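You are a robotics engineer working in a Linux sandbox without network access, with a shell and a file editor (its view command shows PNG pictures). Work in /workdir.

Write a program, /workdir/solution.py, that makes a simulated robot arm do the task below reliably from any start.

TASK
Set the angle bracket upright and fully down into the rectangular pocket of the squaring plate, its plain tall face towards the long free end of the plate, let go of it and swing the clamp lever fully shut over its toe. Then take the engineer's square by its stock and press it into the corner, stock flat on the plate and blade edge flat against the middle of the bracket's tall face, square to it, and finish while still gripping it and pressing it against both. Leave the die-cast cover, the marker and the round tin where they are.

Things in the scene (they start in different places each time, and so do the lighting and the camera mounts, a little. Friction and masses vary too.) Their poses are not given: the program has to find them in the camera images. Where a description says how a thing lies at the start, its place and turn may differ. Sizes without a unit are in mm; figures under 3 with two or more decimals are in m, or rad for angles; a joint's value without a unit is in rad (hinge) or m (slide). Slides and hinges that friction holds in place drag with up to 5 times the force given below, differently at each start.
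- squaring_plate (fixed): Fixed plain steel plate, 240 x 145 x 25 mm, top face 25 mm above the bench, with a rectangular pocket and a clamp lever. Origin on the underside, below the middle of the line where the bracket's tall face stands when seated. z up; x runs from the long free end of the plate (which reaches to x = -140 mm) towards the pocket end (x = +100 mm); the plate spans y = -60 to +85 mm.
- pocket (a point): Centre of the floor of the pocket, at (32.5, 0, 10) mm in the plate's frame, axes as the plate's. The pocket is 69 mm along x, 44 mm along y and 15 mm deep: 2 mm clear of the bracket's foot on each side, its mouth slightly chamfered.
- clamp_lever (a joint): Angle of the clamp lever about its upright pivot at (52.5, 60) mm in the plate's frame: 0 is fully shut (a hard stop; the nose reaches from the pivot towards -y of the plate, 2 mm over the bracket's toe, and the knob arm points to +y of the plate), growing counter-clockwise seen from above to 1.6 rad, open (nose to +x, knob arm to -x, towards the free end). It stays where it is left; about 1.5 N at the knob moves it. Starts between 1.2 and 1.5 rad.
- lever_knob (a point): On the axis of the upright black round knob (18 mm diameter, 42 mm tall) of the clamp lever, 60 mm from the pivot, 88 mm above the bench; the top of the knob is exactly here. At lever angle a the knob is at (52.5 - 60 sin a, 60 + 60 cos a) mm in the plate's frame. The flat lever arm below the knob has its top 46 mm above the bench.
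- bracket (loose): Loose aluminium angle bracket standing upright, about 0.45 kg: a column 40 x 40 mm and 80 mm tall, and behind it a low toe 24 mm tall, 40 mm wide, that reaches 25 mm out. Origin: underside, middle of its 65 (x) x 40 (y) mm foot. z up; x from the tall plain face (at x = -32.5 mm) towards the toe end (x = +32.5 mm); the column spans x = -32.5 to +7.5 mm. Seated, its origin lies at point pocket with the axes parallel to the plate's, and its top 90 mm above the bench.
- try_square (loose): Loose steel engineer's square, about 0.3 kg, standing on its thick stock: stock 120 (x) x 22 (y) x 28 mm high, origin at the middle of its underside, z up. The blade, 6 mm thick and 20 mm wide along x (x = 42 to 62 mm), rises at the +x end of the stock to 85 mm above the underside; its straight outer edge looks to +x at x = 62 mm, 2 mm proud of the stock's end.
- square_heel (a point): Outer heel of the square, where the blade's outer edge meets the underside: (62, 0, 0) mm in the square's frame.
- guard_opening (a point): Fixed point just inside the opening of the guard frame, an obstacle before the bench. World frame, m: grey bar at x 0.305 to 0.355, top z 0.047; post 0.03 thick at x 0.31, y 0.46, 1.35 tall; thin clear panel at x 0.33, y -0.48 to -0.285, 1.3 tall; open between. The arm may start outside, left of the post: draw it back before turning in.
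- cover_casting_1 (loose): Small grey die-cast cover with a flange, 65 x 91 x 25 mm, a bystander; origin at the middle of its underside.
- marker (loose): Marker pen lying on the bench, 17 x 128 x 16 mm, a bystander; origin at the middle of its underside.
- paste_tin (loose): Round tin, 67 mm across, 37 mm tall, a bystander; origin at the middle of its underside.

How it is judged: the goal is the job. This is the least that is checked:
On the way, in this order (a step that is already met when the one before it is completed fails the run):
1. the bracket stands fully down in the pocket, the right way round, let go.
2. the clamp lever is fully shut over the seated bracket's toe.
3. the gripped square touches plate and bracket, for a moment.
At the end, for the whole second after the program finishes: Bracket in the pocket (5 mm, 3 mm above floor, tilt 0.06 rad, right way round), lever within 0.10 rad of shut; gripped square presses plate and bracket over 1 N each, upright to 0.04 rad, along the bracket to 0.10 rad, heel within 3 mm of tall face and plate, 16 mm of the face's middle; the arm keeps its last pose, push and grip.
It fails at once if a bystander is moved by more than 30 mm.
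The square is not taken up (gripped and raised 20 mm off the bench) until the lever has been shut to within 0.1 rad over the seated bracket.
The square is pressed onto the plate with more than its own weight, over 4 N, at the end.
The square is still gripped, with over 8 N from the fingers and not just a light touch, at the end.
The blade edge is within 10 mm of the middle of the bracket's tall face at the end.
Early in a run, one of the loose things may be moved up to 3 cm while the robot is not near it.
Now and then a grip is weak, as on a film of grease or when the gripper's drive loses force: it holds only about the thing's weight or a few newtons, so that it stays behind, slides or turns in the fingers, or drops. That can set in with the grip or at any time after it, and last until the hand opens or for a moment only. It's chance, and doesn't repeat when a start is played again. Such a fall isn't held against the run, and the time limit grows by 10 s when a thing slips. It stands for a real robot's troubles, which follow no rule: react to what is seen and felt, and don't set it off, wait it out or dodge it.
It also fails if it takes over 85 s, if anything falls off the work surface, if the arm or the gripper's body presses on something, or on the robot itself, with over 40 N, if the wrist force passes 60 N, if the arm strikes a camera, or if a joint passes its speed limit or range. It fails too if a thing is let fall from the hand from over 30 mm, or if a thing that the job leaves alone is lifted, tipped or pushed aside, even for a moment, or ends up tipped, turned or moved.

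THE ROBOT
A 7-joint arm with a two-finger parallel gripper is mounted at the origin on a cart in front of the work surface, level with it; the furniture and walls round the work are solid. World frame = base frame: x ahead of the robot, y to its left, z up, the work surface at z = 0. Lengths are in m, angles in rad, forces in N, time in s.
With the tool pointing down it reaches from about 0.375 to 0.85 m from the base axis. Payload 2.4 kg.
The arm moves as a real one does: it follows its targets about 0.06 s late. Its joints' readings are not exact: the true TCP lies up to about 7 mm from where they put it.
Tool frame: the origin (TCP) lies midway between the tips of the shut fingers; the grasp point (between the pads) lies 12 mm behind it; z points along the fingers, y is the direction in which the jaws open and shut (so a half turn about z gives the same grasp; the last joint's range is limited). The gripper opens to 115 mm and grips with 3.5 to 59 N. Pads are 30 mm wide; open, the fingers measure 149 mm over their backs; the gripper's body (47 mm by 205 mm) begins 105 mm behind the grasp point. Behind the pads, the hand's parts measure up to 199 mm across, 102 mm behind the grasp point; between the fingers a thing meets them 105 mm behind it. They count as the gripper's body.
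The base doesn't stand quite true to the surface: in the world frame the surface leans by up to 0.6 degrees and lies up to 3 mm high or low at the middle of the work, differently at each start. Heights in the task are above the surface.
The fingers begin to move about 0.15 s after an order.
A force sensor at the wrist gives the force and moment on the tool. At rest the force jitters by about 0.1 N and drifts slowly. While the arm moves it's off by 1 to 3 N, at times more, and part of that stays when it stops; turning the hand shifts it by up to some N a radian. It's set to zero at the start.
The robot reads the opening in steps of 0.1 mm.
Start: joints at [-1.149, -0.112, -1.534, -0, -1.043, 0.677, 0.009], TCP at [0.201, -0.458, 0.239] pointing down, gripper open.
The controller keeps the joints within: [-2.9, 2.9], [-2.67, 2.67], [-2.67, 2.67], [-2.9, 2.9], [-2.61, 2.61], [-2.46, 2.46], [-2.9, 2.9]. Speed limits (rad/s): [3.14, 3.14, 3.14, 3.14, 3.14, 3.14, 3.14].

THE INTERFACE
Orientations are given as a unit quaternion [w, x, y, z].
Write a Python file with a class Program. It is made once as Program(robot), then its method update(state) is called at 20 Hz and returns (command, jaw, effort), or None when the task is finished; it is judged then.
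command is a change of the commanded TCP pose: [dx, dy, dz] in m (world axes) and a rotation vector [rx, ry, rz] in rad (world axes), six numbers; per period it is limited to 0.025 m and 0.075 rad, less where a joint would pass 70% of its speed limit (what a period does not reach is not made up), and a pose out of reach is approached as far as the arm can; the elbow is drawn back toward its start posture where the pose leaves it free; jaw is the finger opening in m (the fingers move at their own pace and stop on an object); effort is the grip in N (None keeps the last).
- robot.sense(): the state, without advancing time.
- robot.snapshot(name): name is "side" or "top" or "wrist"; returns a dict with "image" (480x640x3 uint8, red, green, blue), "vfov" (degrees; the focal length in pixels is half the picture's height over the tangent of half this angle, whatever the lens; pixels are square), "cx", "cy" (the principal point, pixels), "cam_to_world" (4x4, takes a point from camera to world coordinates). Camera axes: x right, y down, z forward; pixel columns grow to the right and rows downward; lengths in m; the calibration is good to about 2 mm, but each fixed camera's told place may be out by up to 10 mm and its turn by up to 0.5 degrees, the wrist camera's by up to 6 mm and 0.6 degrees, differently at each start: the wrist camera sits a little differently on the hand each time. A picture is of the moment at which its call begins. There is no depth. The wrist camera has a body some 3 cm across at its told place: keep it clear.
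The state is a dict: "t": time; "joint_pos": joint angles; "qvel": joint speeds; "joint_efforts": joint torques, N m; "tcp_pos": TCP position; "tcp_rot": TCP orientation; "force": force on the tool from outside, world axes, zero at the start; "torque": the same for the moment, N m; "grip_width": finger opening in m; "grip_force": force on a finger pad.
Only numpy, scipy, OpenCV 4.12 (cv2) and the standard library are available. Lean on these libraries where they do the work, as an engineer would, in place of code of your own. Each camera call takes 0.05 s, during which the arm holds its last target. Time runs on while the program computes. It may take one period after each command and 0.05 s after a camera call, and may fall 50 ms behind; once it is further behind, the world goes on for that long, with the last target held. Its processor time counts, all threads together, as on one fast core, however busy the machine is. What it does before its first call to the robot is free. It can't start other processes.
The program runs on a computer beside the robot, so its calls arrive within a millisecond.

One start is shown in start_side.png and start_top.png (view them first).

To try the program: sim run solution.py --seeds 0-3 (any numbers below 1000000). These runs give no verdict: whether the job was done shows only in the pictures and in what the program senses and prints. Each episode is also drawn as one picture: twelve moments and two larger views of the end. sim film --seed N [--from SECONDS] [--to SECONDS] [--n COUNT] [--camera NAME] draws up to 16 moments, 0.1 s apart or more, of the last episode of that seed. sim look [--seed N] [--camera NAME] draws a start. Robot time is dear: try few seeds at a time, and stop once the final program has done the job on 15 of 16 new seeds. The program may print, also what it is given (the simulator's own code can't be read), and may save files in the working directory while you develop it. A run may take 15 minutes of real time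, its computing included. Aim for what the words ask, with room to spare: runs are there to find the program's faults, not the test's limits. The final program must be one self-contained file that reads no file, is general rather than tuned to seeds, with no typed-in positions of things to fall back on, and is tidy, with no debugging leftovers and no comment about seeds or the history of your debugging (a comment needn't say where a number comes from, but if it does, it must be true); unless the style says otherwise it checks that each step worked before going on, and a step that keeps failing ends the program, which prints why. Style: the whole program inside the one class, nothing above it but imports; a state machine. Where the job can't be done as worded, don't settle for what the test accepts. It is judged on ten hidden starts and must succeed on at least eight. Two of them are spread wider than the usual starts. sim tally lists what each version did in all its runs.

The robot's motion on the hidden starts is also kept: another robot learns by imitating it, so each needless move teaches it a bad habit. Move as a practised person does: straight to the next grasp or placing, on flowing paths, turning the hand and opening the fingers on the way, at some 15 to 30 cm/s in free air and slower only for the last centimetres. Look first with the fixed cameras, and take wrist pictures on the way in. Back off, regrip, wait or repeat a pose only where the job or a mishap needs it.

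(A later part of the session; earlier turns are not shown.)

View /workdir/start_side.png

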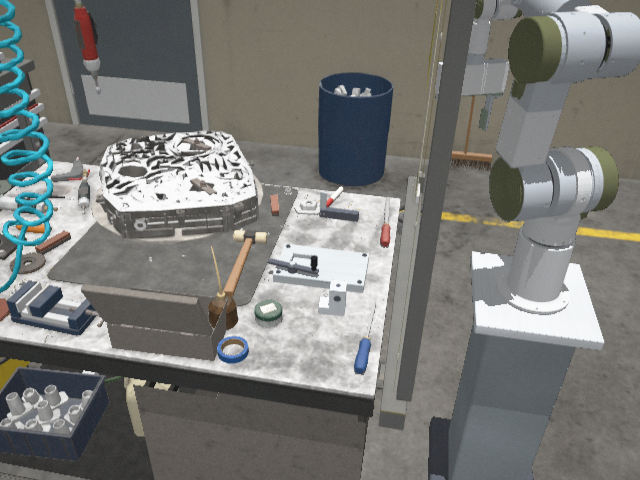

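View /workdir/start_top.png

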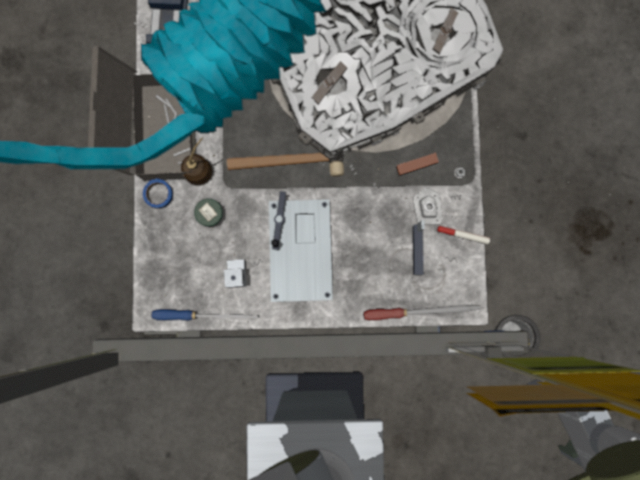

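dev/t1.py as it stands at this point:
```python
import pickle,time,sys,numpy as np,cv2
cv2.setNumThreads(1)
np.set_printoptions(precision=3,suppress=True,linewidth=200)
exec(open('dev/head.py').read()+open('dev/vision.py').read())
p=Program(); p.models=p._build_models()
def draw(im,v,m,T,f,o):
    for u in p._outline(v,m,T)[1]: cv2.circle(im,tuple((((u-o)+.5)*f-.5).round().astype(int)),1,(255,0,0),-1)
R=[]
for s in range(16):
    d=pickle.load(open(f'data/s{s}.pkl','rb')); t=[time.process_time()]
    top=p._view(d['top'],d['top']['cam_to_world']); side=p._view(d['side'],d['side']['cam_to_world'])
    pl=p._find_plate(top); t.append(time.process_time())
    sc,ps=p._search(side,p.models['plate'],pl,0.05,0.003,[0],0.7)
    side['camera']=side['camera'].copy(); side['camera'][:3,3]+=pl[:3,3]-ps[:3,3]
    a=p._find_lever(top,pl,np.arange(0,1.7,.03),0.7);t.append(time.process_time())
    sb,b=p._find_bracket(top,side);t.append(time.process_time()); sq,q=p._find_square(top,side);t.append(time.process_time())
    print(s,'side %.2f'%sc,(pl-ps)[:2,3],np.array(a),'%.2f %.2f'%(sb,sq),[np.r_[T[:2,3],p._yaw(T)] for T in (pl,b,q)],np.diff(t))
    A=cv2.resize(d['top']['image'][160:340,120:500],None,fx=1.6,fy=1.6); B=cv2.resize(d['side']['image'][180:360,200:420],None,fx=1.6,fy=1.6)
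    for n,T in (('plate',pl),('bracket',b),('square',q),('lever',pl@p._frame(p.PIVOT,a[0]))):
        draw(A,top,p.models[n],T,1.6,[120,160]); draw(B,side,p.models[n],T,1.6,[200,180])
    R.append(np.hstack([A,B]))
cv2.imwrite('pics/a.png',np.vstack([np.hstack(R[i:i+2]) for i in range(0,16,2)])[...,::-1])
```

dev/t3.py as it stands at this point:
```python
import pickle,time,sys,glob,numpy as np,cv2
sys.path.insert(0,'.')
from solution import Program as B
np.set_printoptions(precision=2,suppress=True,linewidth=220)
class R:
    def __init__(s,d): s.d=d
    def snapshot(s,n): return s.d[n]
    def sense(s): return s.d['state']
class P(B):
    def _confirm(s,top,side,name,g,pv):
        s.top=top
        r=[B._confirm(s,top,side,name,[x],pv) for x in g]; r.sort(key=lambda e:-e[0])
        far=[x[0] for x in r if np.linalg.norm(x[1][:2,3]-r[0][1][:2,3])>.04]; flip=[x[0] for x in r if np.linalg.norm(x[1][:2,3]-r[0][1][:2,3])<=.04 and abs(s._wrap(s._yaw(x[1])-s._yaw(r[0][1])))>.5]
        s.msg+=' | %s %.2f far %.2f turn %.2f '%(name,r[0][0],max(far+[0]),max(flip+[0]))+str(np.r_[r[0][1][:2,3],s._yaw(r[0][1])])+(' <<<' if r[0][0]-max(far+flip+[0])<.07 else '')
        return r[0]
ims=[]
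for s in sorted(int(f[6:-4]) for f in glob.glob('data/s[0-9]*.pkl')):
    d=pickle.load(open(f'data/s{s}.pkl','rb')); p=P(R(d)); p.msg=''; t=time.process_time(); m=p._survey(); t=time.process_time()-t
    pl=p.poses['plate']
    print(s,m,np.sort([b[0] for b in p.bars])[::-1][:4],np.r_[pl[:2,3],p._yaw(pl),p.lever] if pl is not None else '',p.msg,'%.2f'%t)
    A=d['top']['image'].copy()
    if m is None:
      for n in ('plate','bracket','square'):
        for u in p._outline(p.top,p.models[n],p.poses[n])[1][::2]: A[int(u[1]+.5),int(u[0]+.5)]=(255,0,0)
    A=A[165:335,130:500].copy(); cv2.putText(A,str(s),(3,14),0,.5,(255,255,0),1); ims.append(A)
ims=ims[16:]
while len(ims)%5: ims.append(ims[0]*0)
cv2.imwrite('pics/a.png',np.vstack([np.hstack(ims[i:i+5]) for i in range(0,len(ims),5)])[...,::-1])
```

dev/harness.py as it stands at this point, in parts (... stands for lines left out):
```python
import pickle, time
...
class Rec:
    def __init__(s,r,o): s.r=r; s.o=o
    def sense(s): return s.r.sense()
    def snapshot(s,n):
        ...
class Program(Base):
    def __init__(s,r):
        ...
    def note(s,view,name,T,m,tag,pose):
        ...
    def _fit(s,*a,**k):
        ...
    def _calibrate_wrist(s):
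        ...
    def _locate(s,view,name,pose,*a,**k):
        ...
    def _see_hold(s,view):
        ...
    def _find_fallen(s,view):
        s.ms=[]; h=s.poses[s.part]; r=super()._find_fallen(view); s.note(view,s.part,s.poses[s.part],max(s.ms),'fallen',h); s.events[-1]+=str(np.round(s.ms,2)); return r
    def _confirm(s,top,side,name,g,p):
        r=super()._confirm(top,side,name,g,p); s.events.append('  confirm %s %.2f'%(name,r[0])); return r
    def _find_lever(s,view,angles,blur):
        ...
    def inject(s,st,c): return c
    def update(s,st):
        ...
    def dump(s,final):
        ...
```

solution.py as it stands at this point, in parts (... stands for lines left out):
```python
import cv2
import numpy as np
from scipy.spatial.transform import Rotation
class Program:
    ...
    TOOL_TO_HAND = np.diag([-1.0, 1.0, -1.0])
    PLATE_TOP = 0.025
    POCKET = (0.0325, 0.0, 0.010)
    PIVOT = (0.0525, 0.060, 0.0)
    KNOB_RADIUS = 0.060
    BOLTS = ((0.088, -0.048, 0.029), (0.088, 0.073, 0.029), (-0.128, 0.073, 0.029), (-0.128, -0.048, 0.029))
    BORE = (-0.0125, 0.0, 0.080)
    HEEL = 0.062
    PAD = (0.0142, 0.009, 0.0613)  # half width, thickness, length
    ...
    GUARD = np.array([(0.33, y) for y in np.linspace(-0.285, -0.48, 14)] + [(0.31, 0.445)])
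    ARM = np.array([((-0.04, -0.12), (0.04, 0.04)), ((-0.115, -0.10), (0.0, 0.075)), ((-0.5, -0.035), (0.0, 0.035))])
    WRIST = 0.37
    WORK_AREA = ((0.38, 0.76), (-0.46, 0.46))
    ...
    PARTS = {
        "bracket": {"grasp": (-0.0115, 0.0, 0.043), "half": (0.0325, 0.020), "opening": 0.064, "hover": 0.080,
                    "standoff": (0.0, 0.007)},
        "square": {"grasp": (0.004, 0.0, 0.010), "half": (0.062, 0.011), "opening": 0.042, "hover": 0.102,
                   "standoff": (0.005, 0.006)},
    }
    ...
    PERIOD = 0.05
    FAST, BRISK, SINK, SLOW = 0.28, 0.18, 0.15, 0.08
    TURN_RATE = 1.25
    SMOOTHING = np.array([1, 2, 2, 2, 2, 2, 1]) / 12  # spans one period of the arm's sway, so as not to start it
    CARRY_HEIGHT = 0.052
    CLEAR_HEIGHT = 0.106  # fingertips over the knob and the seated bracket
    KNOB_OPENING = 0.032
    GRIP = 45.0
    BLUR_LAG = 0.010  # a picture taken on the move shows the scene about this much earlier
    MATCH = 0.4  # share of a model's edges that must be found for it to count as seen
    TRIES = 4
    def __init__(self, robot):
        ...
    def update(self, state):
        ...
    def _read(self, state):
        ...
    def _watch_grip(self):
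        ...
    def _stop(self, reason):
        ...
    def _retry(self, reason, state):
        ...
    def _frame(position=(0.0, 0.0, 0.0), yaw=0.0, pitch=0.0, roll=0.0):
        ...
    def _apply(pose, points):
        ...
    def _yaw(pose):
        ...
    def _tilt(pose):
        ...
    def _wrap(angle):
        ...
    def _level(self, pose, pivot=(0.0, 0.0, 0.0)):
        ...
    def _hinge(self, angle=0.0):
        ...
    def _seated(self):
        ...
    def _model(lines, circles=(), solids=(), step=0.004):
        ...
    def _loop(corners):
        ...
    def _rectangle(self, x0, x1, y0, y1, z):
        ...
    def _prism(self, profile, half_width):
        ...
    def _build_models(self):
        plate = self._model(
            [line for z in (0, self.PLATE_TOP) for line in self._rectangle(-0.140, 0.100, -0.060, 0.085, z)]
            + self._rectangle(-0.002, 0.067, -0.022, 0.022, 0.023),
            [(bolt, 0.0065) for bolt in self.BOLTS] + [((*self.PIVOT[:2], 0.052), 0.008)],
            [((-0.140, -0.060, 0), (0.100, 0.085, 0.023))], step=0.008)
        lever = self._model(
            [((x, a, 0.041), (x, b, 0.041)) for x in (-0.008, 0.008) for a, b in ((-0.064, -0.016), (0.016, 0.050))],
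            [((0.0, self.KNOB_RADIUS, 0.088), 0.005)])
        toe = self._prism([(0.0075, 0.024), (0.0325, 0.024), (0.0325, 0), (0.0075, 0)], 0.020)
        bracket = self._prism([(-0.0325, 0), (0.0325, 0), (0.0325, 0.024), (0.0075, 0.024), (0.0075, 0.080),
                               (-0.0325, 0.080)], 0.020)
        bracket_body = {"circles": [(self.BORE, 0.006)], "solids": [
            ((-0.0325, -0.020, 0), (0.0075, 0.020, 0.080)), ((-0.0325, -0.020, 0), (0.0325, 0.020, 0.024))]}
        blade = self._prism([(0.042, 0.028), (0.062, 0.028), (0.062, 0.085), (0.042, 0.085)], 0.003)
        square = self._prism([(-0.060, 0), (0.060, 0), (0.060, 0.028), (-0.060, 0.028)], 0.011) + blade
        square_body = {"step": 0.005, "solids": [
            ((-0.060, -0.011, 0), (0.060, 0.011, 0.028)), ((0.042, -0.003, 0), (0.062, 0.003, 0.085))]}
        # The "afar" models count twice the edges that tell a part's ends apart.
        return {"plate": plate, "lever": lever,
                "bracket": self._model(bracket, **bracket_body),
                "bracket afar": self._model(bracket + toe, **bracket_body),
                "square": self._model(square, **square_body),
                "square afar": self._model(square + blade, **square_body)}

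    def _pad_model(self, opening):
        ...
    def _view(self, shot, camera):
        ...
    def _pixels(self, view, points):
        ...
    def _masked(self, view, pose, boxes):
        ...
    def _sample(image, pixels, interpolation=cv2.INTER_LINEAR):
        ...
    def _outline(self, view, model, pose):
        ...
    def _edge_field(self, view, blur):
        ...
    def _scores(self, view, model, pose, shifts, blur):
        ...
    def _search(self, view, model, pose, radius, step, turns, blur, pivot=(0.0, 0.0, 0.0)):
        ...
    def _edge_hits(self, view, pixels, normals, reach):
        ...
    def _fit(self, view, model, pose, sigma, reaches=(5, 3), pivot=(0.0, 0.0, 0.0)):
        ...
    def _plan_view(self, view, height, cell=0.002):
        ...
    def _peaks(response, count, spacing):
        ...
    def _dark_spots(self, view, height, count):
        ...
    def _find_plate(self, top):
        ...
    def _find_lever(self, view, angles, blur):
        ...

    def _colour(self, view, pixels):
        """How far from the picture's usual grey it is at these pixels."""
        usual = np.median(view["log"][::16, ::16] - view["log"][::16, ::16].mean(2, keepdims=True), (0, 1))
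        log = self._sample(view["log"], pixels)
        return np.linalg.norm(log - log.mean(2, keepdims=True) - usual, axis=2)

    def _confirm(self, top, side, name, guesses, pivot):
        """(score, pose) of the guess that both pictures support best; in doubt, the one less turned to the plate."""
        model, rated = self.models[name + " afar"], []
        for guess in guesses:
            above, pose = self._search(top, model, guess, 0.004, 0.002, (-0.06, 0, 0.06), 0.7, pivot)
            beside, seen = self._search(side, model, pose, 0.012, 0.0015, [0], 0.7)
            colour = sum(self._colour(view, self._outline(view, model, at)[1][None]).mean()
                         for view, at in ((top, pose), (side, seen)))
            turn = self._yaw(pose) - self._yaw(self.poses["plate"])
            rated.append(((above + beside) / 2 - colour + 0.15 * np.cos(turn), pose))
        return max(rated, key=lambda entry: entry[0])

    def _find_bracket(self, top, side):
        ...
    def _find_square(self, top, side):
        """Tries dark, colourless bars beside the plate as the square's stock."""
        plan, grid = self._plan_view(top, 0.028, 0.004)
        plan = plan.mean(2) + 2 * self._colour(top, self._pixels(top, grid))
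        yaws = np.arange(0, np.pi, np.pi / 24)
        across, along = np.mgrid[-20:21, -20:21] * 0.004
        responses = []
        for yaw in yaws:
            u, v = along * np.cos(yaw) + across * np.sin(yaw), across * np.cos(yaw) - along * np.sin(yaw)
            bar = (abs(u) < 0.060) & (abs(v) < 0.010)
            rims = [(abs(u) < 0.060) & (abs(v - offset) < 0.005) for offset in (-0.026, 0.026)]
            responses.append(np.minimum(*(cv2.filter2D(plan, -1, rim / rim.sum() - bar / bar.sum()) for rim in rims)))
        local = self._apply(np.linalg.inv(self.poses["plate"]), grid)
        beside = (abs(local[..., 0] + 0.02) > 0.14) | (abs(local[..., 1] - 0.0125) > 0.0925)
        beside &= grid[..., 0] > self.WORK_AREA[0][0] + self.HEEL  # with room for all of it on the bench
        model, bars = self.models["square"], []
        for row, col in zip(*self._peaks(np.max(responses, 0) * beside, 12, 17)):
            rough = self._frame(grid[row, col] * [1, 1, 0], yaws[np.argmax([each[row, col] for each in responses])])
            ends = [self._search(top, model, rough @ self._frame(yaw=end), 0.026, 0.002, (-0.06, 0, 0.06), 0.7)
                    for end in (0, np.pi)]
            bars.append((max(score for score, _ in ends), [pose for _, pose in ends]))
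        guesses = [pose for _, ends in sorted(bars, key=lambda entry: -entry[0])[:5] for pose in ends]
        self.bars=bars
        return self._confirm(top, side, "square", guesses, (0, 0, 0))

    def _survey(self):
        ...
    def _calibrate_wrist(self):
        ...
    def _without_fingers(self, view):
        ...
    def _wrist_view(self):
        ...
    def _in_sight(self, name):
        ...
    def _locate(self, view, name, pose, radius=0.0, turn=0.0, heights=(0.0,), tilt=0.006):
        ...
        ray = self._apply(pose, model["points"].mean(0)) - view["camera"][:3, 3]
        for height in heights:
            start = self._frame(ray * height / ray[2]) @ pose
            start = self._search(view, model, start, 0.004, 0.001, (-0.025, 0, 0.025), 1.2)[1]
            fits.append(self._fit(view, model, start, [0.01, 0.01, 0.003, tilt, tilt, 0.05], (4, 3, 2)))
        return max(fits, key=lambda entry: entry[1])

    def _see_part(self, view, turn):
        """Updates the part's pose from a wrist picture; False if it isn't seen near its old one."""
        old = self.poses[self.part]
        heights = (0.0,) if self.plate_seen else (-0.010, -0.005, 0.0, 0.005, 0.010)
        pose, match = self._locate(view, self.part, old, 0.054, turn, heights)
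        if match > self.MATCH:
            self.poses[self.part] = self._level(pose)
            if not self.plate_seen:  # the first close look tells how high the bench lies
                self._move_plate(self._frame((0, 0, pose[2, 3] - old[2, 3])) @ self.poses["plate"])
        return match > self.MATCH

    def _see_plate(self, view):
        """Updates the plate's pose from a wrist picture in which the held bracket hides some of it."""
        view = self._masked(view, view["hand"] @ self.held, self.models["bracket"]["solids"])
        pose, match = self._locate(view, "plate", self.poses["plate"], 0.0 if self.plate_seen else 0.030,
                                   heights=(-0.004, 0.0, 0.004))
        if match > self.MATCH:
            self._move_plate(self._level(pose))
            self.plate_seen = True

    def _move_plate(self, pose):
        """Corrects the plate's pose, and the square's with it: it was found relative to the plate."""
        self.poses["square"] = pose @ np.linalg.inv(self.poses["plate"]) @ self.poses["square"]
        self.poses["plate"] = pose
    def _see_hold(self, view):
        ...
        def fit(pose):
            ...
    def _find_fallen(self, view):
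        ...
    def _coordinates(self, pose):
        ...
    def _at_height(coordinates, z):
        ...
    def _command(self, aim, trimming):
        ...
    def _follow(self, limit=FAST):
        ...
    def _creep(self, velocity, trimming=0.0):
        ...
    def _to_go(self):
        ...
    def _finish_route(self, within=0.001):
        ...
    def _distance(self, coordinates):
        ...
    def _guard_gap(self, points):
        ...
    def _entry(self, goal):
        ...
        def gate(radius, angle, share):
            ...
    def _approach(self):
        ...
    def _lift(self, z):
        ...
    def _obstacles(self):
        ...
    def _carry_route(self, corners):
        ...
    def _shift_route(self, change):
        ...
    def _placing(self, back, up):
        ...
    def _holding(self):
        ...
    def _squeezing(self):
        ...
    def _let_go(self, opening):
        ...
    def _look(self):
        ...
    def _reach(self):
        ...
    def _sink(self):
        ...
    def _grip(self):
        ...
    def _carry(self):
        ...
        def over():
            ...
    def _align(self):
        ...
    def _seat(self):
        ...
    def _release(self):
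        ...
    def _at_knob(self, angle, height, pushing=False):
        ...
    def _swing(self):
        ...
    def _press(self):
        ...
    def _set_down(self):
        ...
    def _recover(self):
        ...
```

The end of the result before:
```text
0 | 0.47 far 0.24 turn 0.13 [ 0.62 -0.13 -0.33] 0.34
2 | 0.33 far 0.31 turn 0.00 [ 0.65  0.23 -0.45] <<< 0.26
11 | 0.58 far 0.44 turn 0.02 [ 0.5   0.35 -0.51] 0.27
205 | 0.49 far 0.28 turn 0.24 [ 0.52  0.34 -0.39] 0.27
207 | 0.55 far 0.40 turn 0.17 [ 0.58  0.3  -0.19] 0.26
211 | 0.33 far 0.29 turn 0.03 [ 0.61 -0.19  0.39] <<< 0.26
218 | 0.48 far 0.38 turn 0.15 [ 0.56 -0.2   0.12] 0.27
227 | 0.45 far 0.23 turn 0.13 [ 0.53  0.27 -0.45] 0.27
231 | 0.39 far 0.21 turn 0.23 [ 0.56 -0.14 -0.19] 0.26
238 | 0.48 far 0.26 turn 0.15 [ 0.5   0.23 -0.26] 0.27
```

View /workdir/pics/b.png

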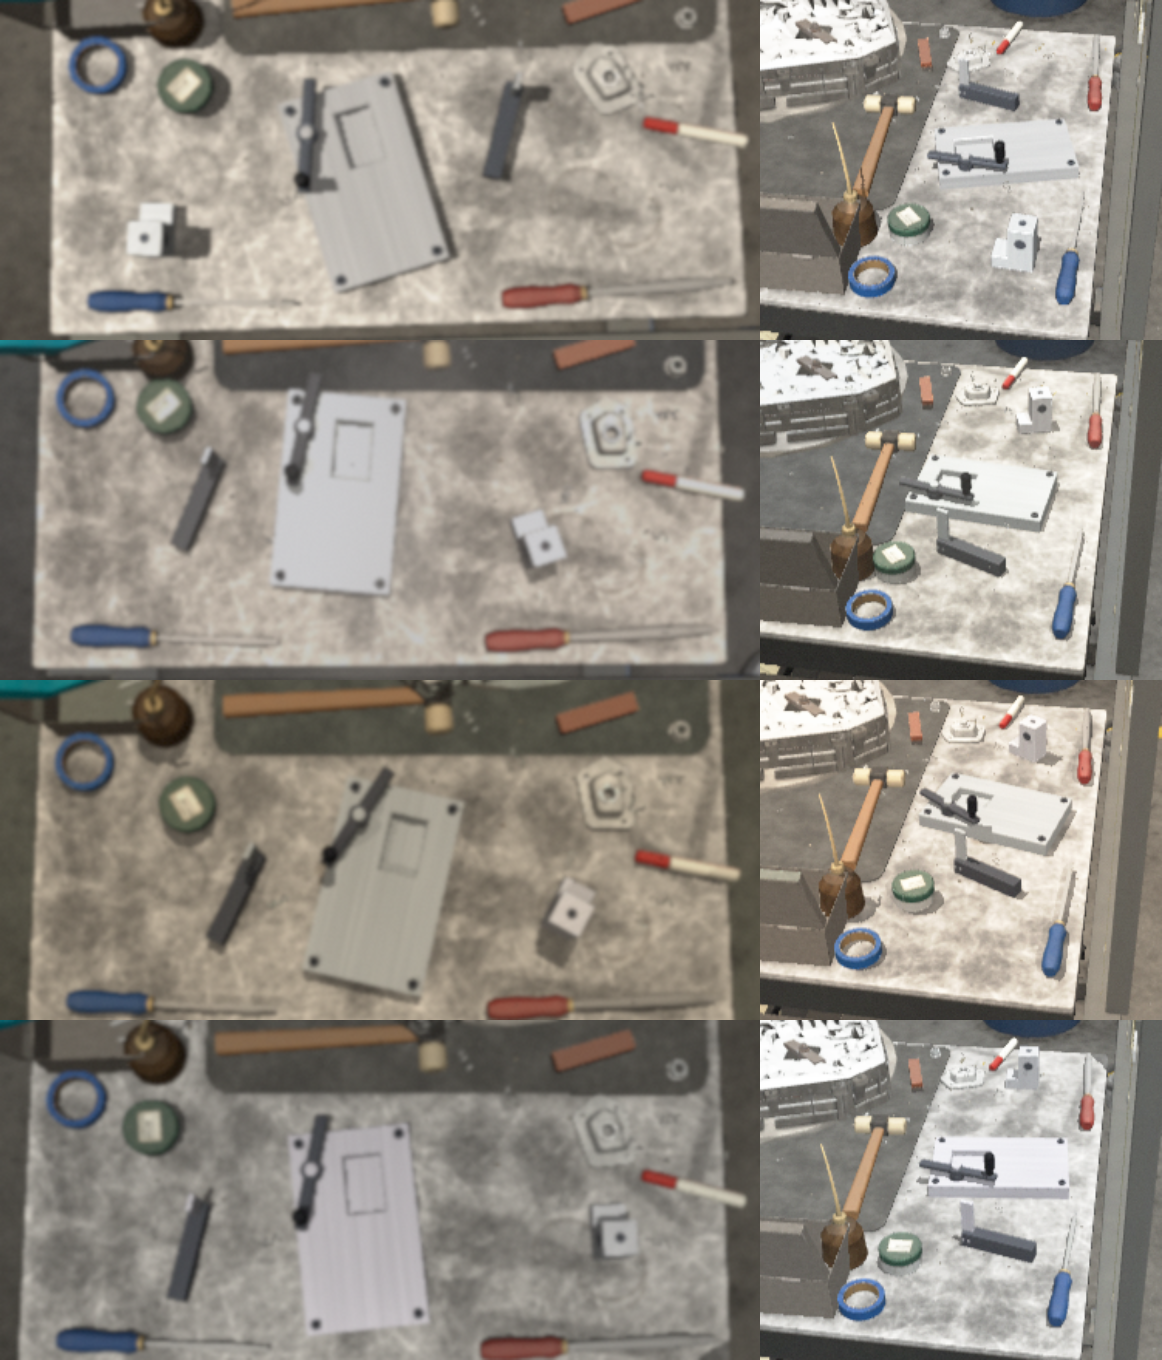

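```bash
cd /workdir && python3 - <<'E'
s=open('dev/vision.py').read()
s=s.replace('''        """How far from the picture's usual grey it is at these pixels."""''','''        """How much more colourful than bare metal the picture is at these pixels."""''')
s=s.replace("return np.linalg.norm(log - log.mean(2, keepdims=True) - usual, axis=2)","return 2 * np.maximum(np.linalg.norm(log - log.mean(2, keepdims=True) - usual, axis=2) - 0.22, 0)")
s=s.replace("[pose for _, pose in ends]))","[pose for _, pose in ends]))")
open('dev/vision.py','w').write(s)
t=open('dev/t3.py').read()
t=t.replace("np.sort([b[0] for b in p.bars])[::-1][:4],","'rank',[i for i,b in enumerate(p.bars) if np.linalg.norm(b[1][0][:2,3]-p.poses['square'][:2,3])<.02],np.sort([b[0] for b in p.bars])[::-1][:3],")
open('dev/t3.py','w').write(t)
E
cat dev/head.py dev/vision.py dev/motion.py > solution.py; python3 dev/t3.py | sed 's/\] \[.*\]  |/]/'
```

```text
0 None rank [1] bracket 0.56 far 0.32 turn 0.32 [0.57 0.34 0.79] | square 0.57 far 0.37 turn 0.24 [ 0.62 -0.13 -0.33] 0.35
1 None rank [1] bracket 0.69 far 0.34 turn 0.37 [ 0.48  0.28 -0.39] | square 0.76 far 0.44 turn 0.23 [ 0.52 -0.22  0.38] 0.28
2 None rank [] bracket 0.64 far 0.29 turn 0.38 [ 0.5   0.3  -0.06] | square 0.44 far 0.37 turn 0.22 [ 0.59 -0.12 -0.2 ] <<< 0.28
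3 None rank [0] bracket 0.63 far 0.32 turn 0.36 [ 0.51  0.16 -0.33] | square 0.73 far 0.23 turn 0.28 [ 0.55 -0.17  0.19] 0.28
4 None rank [0] bracket 0.64 far 0.25 turn 0.34 [0.62 0.25 0.06] | square 0.68 far 0.27 turn 0.29 [ 0.49 -0.3  -0.33] 0.28
5 None rank [1] bracket 0.63 far 0.25 turn 0.46 [0.56 0.31 0.26] | square 0.67 far 0.25 turn 0.28 [ 0.57 -0.18 -0.06] 0.27
6 None rank [1] bracket 0.53 far 0.21 turn 0.42 [ 0.53 -0.24  0.73] | square 0.71 far 0.25 turn 0.23 [ 0.54  0.35 -0.12] 0.27
7 None rank [1] bracket 0.54 far 0.27 turn 0.33 [ 0.55 -0.18 -0.14] | square 0.79 far 0.31 turn 0.33 [ 0.54  0.26 -0.12] 0.27
8 None rank [1] bracket 0.61 far 0.22 turn 0.39 [ 0.61 -0.14  0.59] | square 0.64 far 0.37 turn 0.26 [ 0.5   0.18 -0.65] 0.26
9 None rank [1] bracket 0.56 far 0.27 turn 0.29 [ 0.51 -0.2  -0.65] | square 0.73 far 0.38 turn 0.31 [ 0.59  0.27 -0.13] 0.27
10 None rank [0] bracket 0.57 far 0.24 turn 0.36 [0.57 0.24 0.  ] | square 0.68 far 0.21 turn 0.26 [ 0.5  -0.22  0.13] 0.27
11 None rank [2] bracket 0.65 far 0.38 turn 0.34 [ 0.51 -0.13 -0.45] | square 0.68 far 0.52 turn 0.12 [ 0.5   0.35 -0.51] 0.27
12 None rank [2] bracket 0.58 far 0.30 turn 0.41 [ 0.51 -0.16 -0.06] | square 0.71 far 0.25 turn 0.35 [ 0.56  0.2  -0.13] 0.27
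13 None rank [1] bracket 0.54 far 0.35 turn 0.36 [0.53 0.37 0.65] | square 0.63 far 0.35 turn 0.29 [ 0.59 -0.22  0.39] 0.27
14 None rank [0] bracket 0.55 far 0.20 turn 0.38 [ 0.62 -0.11  0.2 ] | square 0.69 far 0.33 turn 0.24 [0.51 0.38 0.  ] 0.26
15 None rank [0] bracket 0.60 far 0.39 turn 0.41 [0.56 0.2  0.  ] | square 0.70 far 0.30 turn 0.26 [ 0.55 -0.23 -0.33] 0.27
100 None rank [0] bracket 0.52 far 0.36 turn 0.33 [ 0.49 -0.25 -0.14] | square 0.70 far 0.38 turn 0.22 [ 0.57  0.2  -0.71] 0.27
101 None rank [0] bracket 0.69 far 0.35 turn 0.40 [0.49 0.32 0.  ] | square 0.70 far 0.27 turn 0.25 [ 0.58 -0.17 -0.45] 0.26
102 None rank [2] bracket 0.62 far 0.24 turn 0.31 [ 0.6  -0.18 -0.2 ] | square 0.60 far 0.28 turn 0.22 [ 0.53  0.26 -0.64] 0.27
103 None rank [4] bracket 0.68 far 0.18 turn 0.42 [ 0.64  0.3  -0.45] | square 0.69 far 0.36 turn 0.31 [ 0.53 -0.19  0.39] 0.27
104 None rank [1] bracket 0.55 far 0.33 turn 0.29 [ 0.62 -0.17  0.26] | square 0.67 far 0.28 turn 0.24 [0.52 0.36 0.07] 0.27
105 None rank [4] bracket 0.57 far 0.26 turn 0.35 [ 0.5  -0.27 -0.33] | square 0.80 far 0.38 turn 0.35 [0.53 0.26 0.2 ] 0.27
200 None rank [0] bracket 0.65 far 0.27 turn 0.50 [0.58 0.28 0.2 ] | square 0.72 far 0.21 turn 0.23 [ 0.53 -0.26  0.45] 0.26
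201 None rank [0] bracket 0.72 far 0.27 turn 0.41 [ 0.54  0.34 -0.06] | square 0.70 far 0.30 turn 0.32 [ 0.52 -0.24 -0.2 ] 0.26
202 None rank [1] bracket 0.59 far 0.27 turn 0.47 [ 0.49 -0.14  0.06] | square 0.67 far 0.39 turn 0.21 [0.56 0.16 0.27] 0.27
203 None rank [3] bracket 0.61 far 0.33 turn 0.33 [0.56 0.22 0.14] | square 0.60 far 0.41 turn 0.32 [ 0.55 -0.25  0.13] 0.26
204 None rank [1] bracket 0.66 far 0.25 turn 0.43 [ 0.51  0.39 -0.06] | square 0.70 far 0.38 turn 0.26 [ 0.5  -0.12 -0.33] 0.26
205 None rank [0] bracket 0.62 far 0.36 turn 0.31 [ 0.52 -0.12  0.53] | square 0.61 far 0.30 turn 0.32 [ 0.52  0.34 -0.39] 0.26
206 None rank [0] bracket 0.74 far 0.33 turn 0.41 [ 0.53  0.38 -0.39] | square 0.72 far 0.35 turn 0.30 [ 0.5  -0.26  0.06] 0.26
207 None rank [1] bracket 0.54 far 0.35 turn 0.40 [ 0.47 -0.25 -0.06] | square 0.64 far 0.49 turn 0.25 [ 0.58  0.3  -0.19] 0.26
208 None rank [1] bracket 0.66 far 0.22 turn 0.50 [ 0.51 -0.33  0.33] | square 0.81 far 0.28 turn 0.33 [0.55 0.28 0.2 ] 0.27
209 None rank [0] bracket 0.52 far 0.26 turn 0.27 [ 0.52 -0.25 -0.33] | square 0.67 far 0.32 turn 0.29 [ 0.52  0.36 -0.06] 0.27
210 None rank [0] bracket 0.66 far 0.30 turn 0.37 [ 0.5   0.18 -0.14] | square 0.76 far 0.29 turn 0.27 [ 0.5  -0.27  0.32] 0.27
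211 None rank [] bracket 0.52 far 0.38 turn 0.27 [ 0.54 -0.24 -0.2 ] | square 0.55 far 0.28 turn 0.11 [ 0.52  0.3  -0.14] 0.27
212 None rank [1] bracket 0.62 far 0.27 turn 0.42 [0.57 0.22 0.06] | square 0.72 far 0.40 turn 0.30 [ 0.54 -0.23  0.  ] 0.26
213 None rank [0] bracket 0.63 far 0.35 turn 0.39 [ 0.47 -0.1  -0.14] | square 0.72 far 0.25 turn 0.27 [0.5  0.22 0.26] 0.27
214 None rank [1] bracket 0.68 far 0.34 turn 0.49 [ 0.5   0.38 -0.33] | square 0.74 far 0.25 turn 0.32 [ 0.51 -0.14  0.32] 0.27
215 None rank [0] bracket 0.57 far 0.37 turn 0.35 [ 0.56 -0.16  0.  ] | square 0.65 far 0.29 turn 0.26 [0.5  0.2  0.01] 0.26
216 None rank [0] bracket 0.59 far 0.41 turn 0.35 [0.52 0.25 0.2 ] | square 0.75 far 0.43 turn 0.32 [ 0.5  -0.17 -0.13] 0.27
217 None rank [6] bracket 0.67 far 0.24 turn 0.49 [ 0.49  0.3  -0.33] | square 0.73 far 0.38 turn 0.30 [ 0.58 -0.16  0.25] 0.27
218 None rank [2] bracket 0.67 far 0.28 turn 0.39 [ 0.59  0.35 -0.26] | square 0.56 far 0.45 turn 0.22 [ 0.56 -0.2   0.12] 0.26
219 None rank [1] bracket 0.58 far 0.32 turn 0.42 [ 0.52 -0.18  0.26] | square 0.67 far 0.39 turn 0.21 [ 0.56  0.23 -0.45] 0.27
220 None rank [1] bracket 0.61 far 0.34 turn 0.40 [0.61 0.22 0.2 ] | square 0.68 far 0.28 turn 0.29 [ 0.53 -0.14 -0.27] 0.27
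221 None rank [1] bracket 0.63 far 0.40 turn 0.44 [ 0.59 -0.19  0.  ] | square 0.71 far 0.38 turn 0.29 [0.53 0.33 0.26] 0.26
222 None rank [0] bracket 0.56 far 0.27 turn 0.33 [ 0.64 -0.14 -0.06] | square 0.79 far 0.35 turn 0.36 [0.55 0.18 0.  ] 0.26
223 None rank [5] bracket 0.65 far 0.40 turn 0.37 [0.51 0.24 0.33] | square 0.61 far 0.39 turn 0.25 [ 0.63 -0.19  0.65] 0.28
224 None rank [0] bracket 0.67 far 0.31 turn 0.34 [ 0.5   0.31 -0.45] | square 0.68 far 0.40 turn 0.27 [ 0.51 -0.26 -0.2 ] 0.27
225 None rank [2] bracket 0.54 far 0.30 turn 0.26 [ 0.59 -0.15  0.  ] | square 0.67 far 0.40 turn 0.22 [0.54 0.2  0.39] 0.27
226 None rank [1] bracket 0.50 far 0.33 turn 0.38 [ 0.53 -0.22 -0.14] | square 0.72 far 0.31 turn 0.32 [ 0.59  0.27 -0.06] 0.26
227 None rank [0] bracket 0.53 far 0.33 turn 0.41 [ 0.53 -0.19  0.65] | square 0.55 far 0.28 turn 0.21 [ 0.53  0.27 -0.45] 0.27
228 None rank [3] bracket 0.62 far 0.34 turn 0.35 [ 0.53  0.29 -0.06] | square 0.69 far 0.40 turn 0.31 [ 0.53 -0.14 -0.07] 0.27
229 None rank [4] bracket 0.60 far 0.35 turn 0.26 [ 0.59 -0.13 -0.26] | square 0.68 far 0.27 turn 0.26 [0.51 0.29 0.27] 0.27
230 None rank [0] bracket 0.67 far 0.24 turn 0.50 [ 0.51  0.28 -0.73] | square 0.65 far 0.31 turn 0.31 [ 0.56 -0.17  0.45] 0.27
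231 None rank [] bracket 0.63 far 0.32 turn 0.46 [ 0.54  0.18 -0.92] | square 0.48 far 0.29 turn 0.31 [ 0.56 -0.14 -0.19] 0.27
232 None rank [1] bracket 0.57 far 0.27 turn 0.34 [ 0.48 -0.22 -0.14] | square 0.66 far 0.25 turn 0.28 [ 0.53  0.2  -0.13] 0.26
233 None rank [3] bracket 0.50 far 0.37 turn 0.42 [ 0.54 -0.22  0.33] | square 0.62 far 0.26 turn 0.26 [ 0.53  0.27 -0.13] 0.27
234 None rank [1] bracket 0.68 far 0.28 turn 0.38 [ 0.57  0.29 -0.26] | square 0.64 far 0.41 turn 0.33 [ 0.54 -0.15  0.2 ] 0.27
235 None rank [2] bracket 0.60 far 0.29 turn 0.54 [0.56 0.27 0.06] <<< | square 0.65 far 0.27 turn 0.26 [ 0.52 -0.17  0.26] 0.26
236 None rank [1] bracket 0.59 far 0.29 turn 0.42 [ 0.49 -0.21  0.06] | square 0.75 far 0.23 turn 0.33 [0.59 0.27 0.19] 0.26
237 None rank [0] bracket 0.53 far 0.29 turn 0.30 [ 0.54 -0.1   0.45] | square 0.66 far 0.37 turn 0.22 [ 0.52  0.31 -0.51] 0.27
238 None rank [0] bracket 0.53 far 0.29 turn 0.36 [ 0.52 -0.27  0.06] | square 0.59 far 0.29 turn 0.22 [ 0.5   0.23 -0.26] 0.26
239 None rank [1] bracket 0.57 far 0.27 turn 0.38 [ 0.59 -0.22  0.2 ] | square 0.81 far 0.29 turn 0.26 [0.51 0.25 0.13] 0.27
240 None rank [1] bracket 0.61 far 0.30 turn 0.41 [ 0.5  -0.26 -0.14] | square 0.72 far 0.31 turn 0.29 [0.5  0.27 0.39] 0.27
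241 None rank [] bracket 0.48 far 0.37 turn 0.24 [ 0.52 -0.22 -0.59] | square 0.63 far 0.21 turn 0.20 [ 0.55  0.17 -0.51] 0.27
```

```bash
cd /workdir && python3 - <<'E'
s=open('dev/vision.py').read()
s=s.replace("0.026, 0.002, (-0.06, 0, 0.06), 0.7)","0.034, 0.002, turns, 0.7)")
s=s.replace('''model, bars = self.models["square"], []''','''model, turns, bars = self.models["square"], np.linspace(-0.24, 0.24, 7), []''')
s=s.replace("* beside, 12, 17)","* beside, 10, 17)")
open('dev/vision.py','w').write(s)
E
cat dev/head.py dev/vision.py dev/motion.py > solution.py; python3 dev/t3.py | sed 's/\] \[.*| square/] /'| awk '{printf "%s%s", $0, NR%2?"     ":"\n"}'
```

View /workdir/pics/a.png

```text
0 None rank [1]  0.57 far 0.44 turn 0.23 [ 0.62 -0.13 -0.31] 0.45     1 None rank [1]  0.77 far 0.43 turn 0.22 [ 0.52 -0.22  0.42] 0.34
2 None rank []  0.44 far 0.38 turn 0.22 [ 0.59 -0.12 -0.18] <<< 0.35     3 None rank [0]  0.73 far 0.34 turn 0.28 [ 0.55 -0.17  0.19] 0.33
4 None rank [0]  0.67 far 0.27 turn 0.29 [ 0.49 -0.3  -0.37] 0.33     5 None rank [1]  0.67 far 0.23 turn 0.28 [ 0.57 -0.18 -0.08] 0.32
6 None rank [1]  0.71 far 0.35 turn 0.23 [ 0.55  0.35 -0.14] 0.33     7 None rank [1]  0.77 far 0.26 turn 0.33 [ 0.54  0.26 -0.14] 0.33
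8 None rank [1]  0.64 far 0.29 turn 0.25 [ 0.5   0.18 -0.65] 0.33     9 None rank [1]  0.73 far 0.29 turn 0.30 [ 0.59  0.27 -0.13] 0.32
10 None rank [0]  0.68 far 0.39 turn 0.25 [ 0.5  -0.22  0.13] 0.34     11 None rank [2]  0.66 far 0.52 turn 0.10 [ 0.5   0.35 -0.53] 0.34
12 None rank [2]  0.71 far 0.35 turn 0.35 [ 0.56  0.2  -0.13] 0.33     13 None rank [1]  0.63 far 0.41 turn 0.29 [ 0.59 -0.22  0.39] 0.33
14 None rank [0]  0.69 far 0.31 turn 0.24 [0.51 0.38 0.  ] 0.33     15 None rank [0]  0.70 far 0.38 turn 0.25 [ 0.55 -0.23 -0.31] 0.33
100 None rank [0]  0.68 far 0.38 turn 0.22 [ 0.57  0.2  -0.73] 0.33     101 None rank [0]  0.70 far 0.29 turn 0.25 [ 0.58 -0.17 -0.45] 0.33
102 None rank [2]  0.64 far 0.29 turn 0.22 [ 0.53  0.26 -0.6 ] 0.33     103 None rank [4]  0.69 far 0.32 turn 0.30 [ 0.53 -0.18  0.37] 0.33
104 None rank [1]  0.67 far 0.29 turn 0.24 [0.52 0.36 0.07] 0.34     105 None rank [4]  0.79 far 0.34 turn 0.34 [0.53 0.26 0.18] 0.34
200 None rank [0]  0.70 far 0.23 turn 0.23 [ 0.53 -0.26  0.47] 0.33     201 None rank [0]  0.66 far 0.32 turn 0.32 [ 0.52 -0.23 -0.24] 0.35
202 None rank [1]  0.65 far 0.39 turn 0.20 [0.56 0.16 0.25] 0.34     203 None rank [3]  0.57 far 0.44 turn 0.32 [ 0.55 -0.25  0.15] 0.34
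204 None rank [1]  0.70 far 0.33 turn 0.26 [ 0.5  -0.12 -0.33] 0.34     205 None rank [0]  0.61 far 0.36 turn 0.27 [ 0.52  0.34 -0.39] 0.34
206 None rank [0]  0.71 far 0.38 turn 0.29 [ 0.5  -0.26  0.08] 0.35     207 None rank [1]  0.64 far 0.34 turn 0.25 [ 0.58  0.3  -0.19] 0.33
208 None rank [1]  0.82 far 0.39 turn 0.33 [0.55 0.28 0.24] 0.34     209 None rank [0]  0.66 far 0.27 turn 0.29 [ 0.52  0.36 -0.08] 0.34
210 None rank [0]  0.77 far 0.32 turn 0.28 [ 0.5  -0.27  0.34] 0.33     211 None rank [3]  0.71 far 0.23 turn 0.27 [0.52 0.29 0.04] 0.34
212 None rank [1]  0.72 far 0.40 turn 0.30 [ 0.54 -0.23  0.  ] 0.33     213 None rank [0]  0.72 far 0.24 turn 0.27 [0.5  0.22 0.26] 0.35
214 None rank [1]  0.74 far 0.45 turn 0.32 [ 0.51 -0.14  0.32] 0.34     215 None rank [0]  0.66 far 0.37 turn 0.26 [0.51 0.2  0.05] 0.34
216 None rank [0]  0.75 far 0.29 turn 0.31 [ 0.5  -0.17 -0.13] 0.35     217 None rank [6]  0.71 far 0.34 turn 0.28 [ 0.58 -0.16  0.21] 0.34
218 None rank [2]  0.58 far 0.46 turn 0.22 [ 0.56 -0.2   0.08] 0.35     219 None rank [1]  0.67 far 0.39 turn 0.21 [ 0.56  0.23 -0.45] 0.33
220 None rank [1]  0.68 far 0.35 turn 0.28 [ 0.53 -0.14 -0.25] 0.35     221 None rank [1]  0.71 far 0.35 turn 0.29 [0.53 0.33 0.26] 0.34
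222 None rank [0]  0.79 far 0.33 turn 0.36 [0.55 0.18 0.  ] 0.34     223 None rank [5]  0.61 far 0.33 turn 0.24 [ 0.63 -0.19  0.65] 0.36
224 None rank [0]  0.69 far 0.40 turn 0.27 [ 0.51 -0.26 -0.18] 0.34     225 None rank [2]  0.71 far 0.41 turn 0.22 [0.55 0.21 0.53] 0.35
226 None rank [1]  0.72 far 0.29 turn 0.32 [ 0.59  0.27 -0.08] 0.33     227 None rank [0]  0.55 far 0.41 turn 0.21 [ 0.53  0.27 -0.45] 0.34
228 None rank [3]  0.69 far 0.41 turn 0.31 [ 0.53 -0.14 -0.07] 0.34     229 None rank [4]  0.67 far 0.34 turn 0.26 [0.51 0.29 0.23] 0.34
230 None rank [0]  0.66 far 0.36 turn 0.31 [ 0.56 -0.17  0.47] 0.35     231 None rank []  0.49 far 0.37 turn 0.31 [ 0.57 -0.14 -0.21] 0.33
232 None rank [1]  0.66 far 0.22 turn 0.28 [ 0.53  0.2  -0.13] 0.35     233 None rank [3]  0.62 far 0.31 turn 0.26 [ 0.53  0.27 -0.13] 0.34
234 None rank [1]  0.63 far 0.41 turn 0.31 [ 0.54 -0.15  0.24] 0.34     235 None rank [2]  0.64 far 0.31 turn 0.27 [ 0.51 -0.16  0.34] 0.33
236 None rank [1]  0.77 far 0.30 turn 0.33 [0.58 0.27 0.15] 0.33     237 None rank [0]  0.67 far 0.37 turn 0.22 [ 0.52  0.31 -0.53] 0.34
238 None rank [0]  0.59 far 0.34 turn 0.22 [ 0.5   0.23 -0.26] 0.34     239 None rank [1]  0.81 far 0.36 turn 0.26 [0.51 0.25 0.13] 0.35
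240 None rank [1]  0.72 far 0.31 turn 0.29 [0.5  0.27 0.39] 0.34     241 None rank []  0.62 far 0.22 turn 0.20 [ 0.55  0.17 -0.55] 0.35
```

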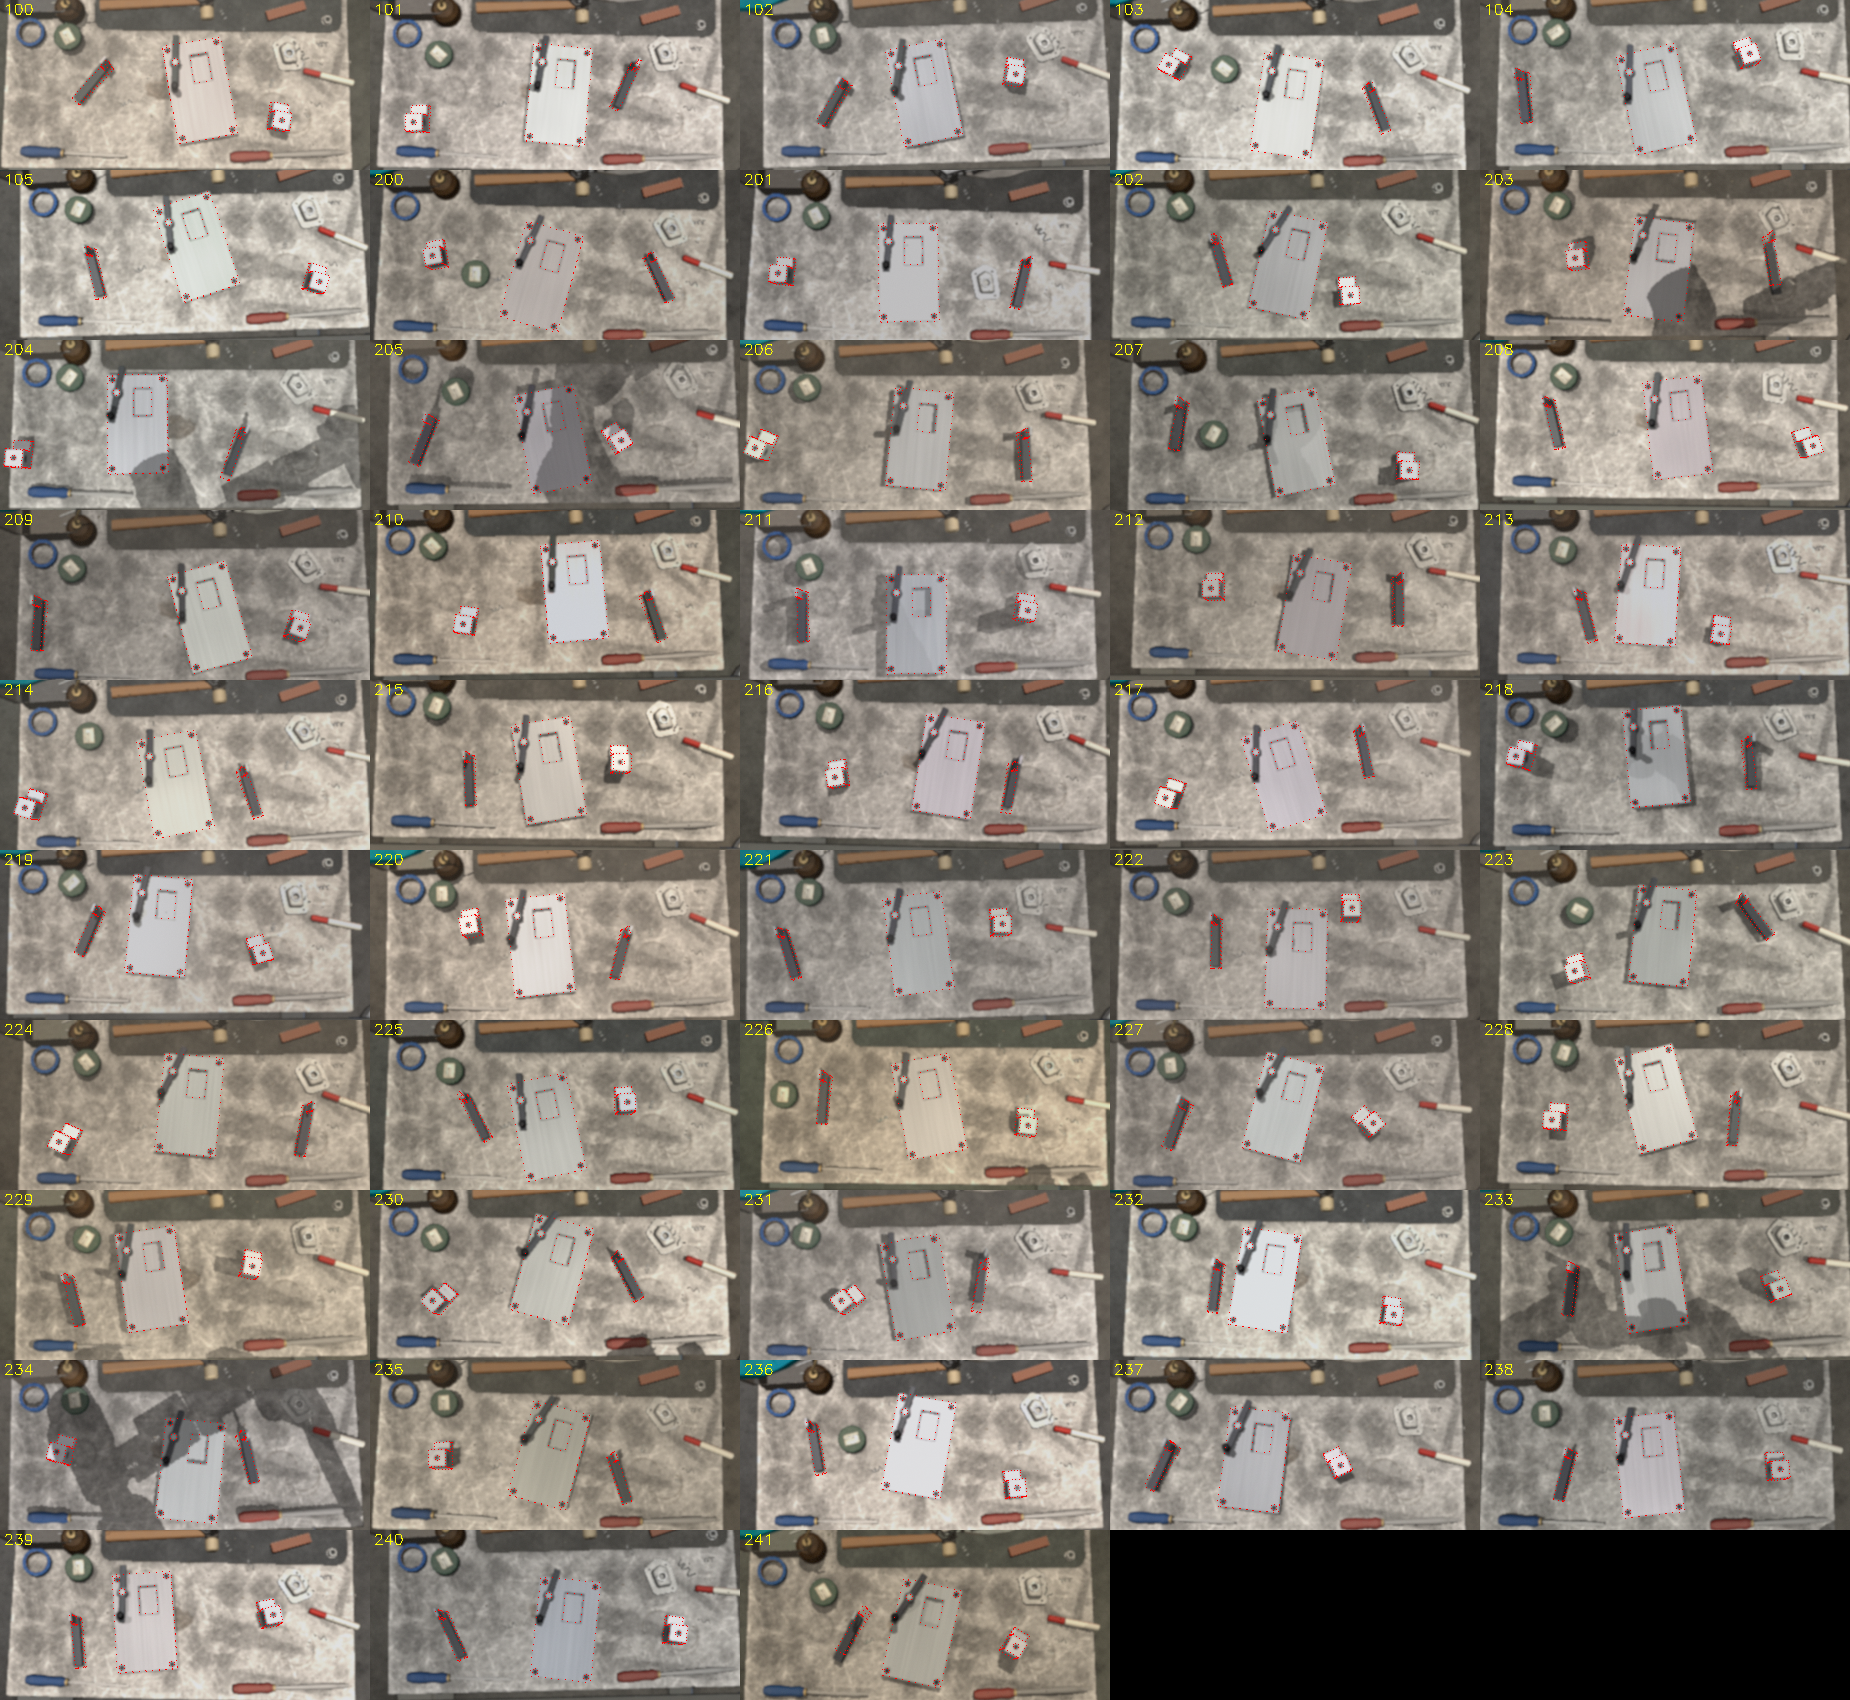

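```bash
cd /workdir && python3 - <<'E'
s=open('dev/vision.py').read()
s=s.replace('''        self.bars=bars
        return self._confirm(top, side, "square", guesses, (0, 0, 0))
''','''        pose = self._confirm(top, side, "square", guesses)[1]
        return self._confirm(top, side, "square", [pose @ self._frame((x, 0, 0)) for x in np.arange(-4, 5) * 0.007])
''')
s=s.replace("def _confirm(self, top, side, name, guesses, pivot):","def _confirm(self, top, side, name, guesses, pivot=(0.0, 0.0, 0.0)):")
old=s[s.index("    def _see_part("):s.index("    def _see_plate(")]
new='''    def _see_part(self, view, turn):
        """Updates the part's pose from a wrist picture; False if it isn't seen near its old one."""
        old = self.poses[self.part]
        heights = (0.0,) if self.plate_seen else (-0.010, -0.005, 0.0, 0.005, 0.010)
        pose, match = self._locate(view, self.part, old, 0.054, turn, heights)
        if self.part == "bracket":  # its column looks the same every quarter turn
            afar, bore = self.models["bracket afar"], self.BORE
            plain = self._search(view, afar, pose, 0.002, 0.001, [0], 1.2)[0]
            score, turned = self._search(view, afar, pose, 0.002, 0.001, np.arange(1, 4) * np.pi / 2, 1.2, bore)
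            self.turns=(plain,score)
            if score > plain + 0.05:
                pose, match = self._locate(view, "bracket", turned)
        if match > self.MATCH:
            self.poses[self.part] = self._level(pose)
            if not self.plate_seen:  # the first close look tells how high the bench lies
                self._move_plate(self._frame((0, 0, pose[2, 3] - old[2, 3])) @ self.poses["plate"])
        return match > self.MATCH

'''
s=s.replace(old,new)
open('dev/vision.py','w').write(s)
t=open('dev/t3.py').read()
a=t.index("'rank',"); b=t.index("np.r_[pl[:2,3]")
t=t[:a]+t[b:]
t=t.replace("def _confirm(s,top,side,name,g,pv):","def _confirm(s,top,side,name,g,pv=(0,0,0)):")
open('dev/t3.py','w').write(t)
h=open('dev/harness.py').read()
h=h.replace("def _confirm(s,top,side,name,g,p):","def _confirm(s,top,side,name,g,p=(0,0,0)):")
open('dev/harness.py','w').write(h)
E
cat dev/head.py dev/vision.py dev/motion.py > solution.py; python3 dev/t3.py | awk -F'|' '{split($1,a," "); print a[1],$3,$4}' | egrep '^(2|203|231|241|211|218|11|0) '
cat > dev/t5.py <<'E'
import pickle,glob,sys,numpy as np
sys.path.insert(0,'.')
from solution import Program as B
p=B(None)
for f in sorted(glob.glob('data/r*.pkl')):
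    d=pickle.load(open(f,'rb')); out=[]
    for ft in d['fits']:
        i,name,T=ft[:3]
        if name=='bracket' and d['shots'][i][3] in('reach','sink') and len(ft)>5 and ft[5]:
            v=p._view(d['shots'][i][1],ft[5]['camera']); v.update(ft[5])
            out.append(np.round([p._search(v,p.models['bracket afar'],T,.002,.001,[k*np.pi/2],1.2,p.BORE)[0] for k in range(4)],2))
    print(f,*out)
E
python3 dev/t5.py
```

```text
0  square 0.57 far 0.44 turn 0.23 [ 0.62 -0.13 -0.31]   square 0.58 far 0.00 turn 0.00 [ 0.61 -0.12 -0.25] 0.45
2  square 0.44 far 0.38 turn 0.22 [ 0.59 -0.12 -0.18] <<<   square 0.56 far 0.00 turn 0.00 [ 0.6  -0.12 -0.12] 0.37
11  square 0.66 far 0.52 turn 0.10 [ 0.5   0.35 -0.53]   square 0.66 far 0.00 turn 0.00 [ 0.5   0.35 -0.53] 0.39
203  square 0.57 far 0.44 turn 0.32 [ 0.55 -0.25  0.15]   square 0.60 far 0.37 turn 0.00 [ 0.53 -0.25  0.21] 0.37
211  square 0.71 far 0.23 turn 0.27 [0.52 0.29 0.04]   square 0.71 far 0.00 turn 0.00 [0.52 0.29 0.04] 0.37
218  square 0.58 far 0.46 turn 0.22 [ 0.56 -0.2   0.08]   square 0.58 far 0.00 turn 0.00 [ 0.56 -0.2   0.08] 0.36
231  square 0.49 far 0.37 turn 0.31 [ 0.57 -0.14 -0.21]   square 0.60 far 0.32 turn 0.00 [ 0.58 -0.14 -0.15] 0.35
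241  square 0.62 far 0.22 turn 0.20 [ 0.55  0.17 -0.55]   square 0.64 far 0.00 turn 0.00 [ 0.54  0.17 -0.55] 0.37
data/r0.pkl [0.7  0.52 0.4  0.32]
data/r100.pkl [0.6  0.25 0.46 0.36] [0.74 0.39 0.62 0.4 ]
data/r101.pkl [0.54 0.3  0.25 0.2 ] [0.64 0.38 0.63 0.39]
data/r102.pkl [0.66 0.29 0.37 0.29] [0.69 0.4  0.62 0.43]
data/r103.pkl [0.56 0.37 0.39 0.24] [0.61 0.33 0.55 0.32]
data/r104.pkl [0.6  0.3  0.39 0.35] [0.66 0.33 0.57 0.32]
data/r105.pkl [0.64 0.27 0.42 0.36] [0.63 0.33 0.5  0.28]
data/r11.pkl [0.58 0.43 0.32 0.22]
data/r14.pkl [0.68 0.47 0.44 0.41]
data/r15.pkl [0.53 0.36 0.32 0.23]
data/r2.pkl [0.76 0.53 0.47 0.33] [0.71 0.39 0.62 0.36]
data/r4.pkl [0.68 0.52 0.4  0.34] [0.65 0.38 0.45 0.34] [0.67 0.37 0.6  0.39]
data/r6.pkl [0.7  0.4  0.54 0.42]
data/r9.pkl [0.66 0.32 0.37 0.29] [0.72 0.38 0.62 0.37]
```

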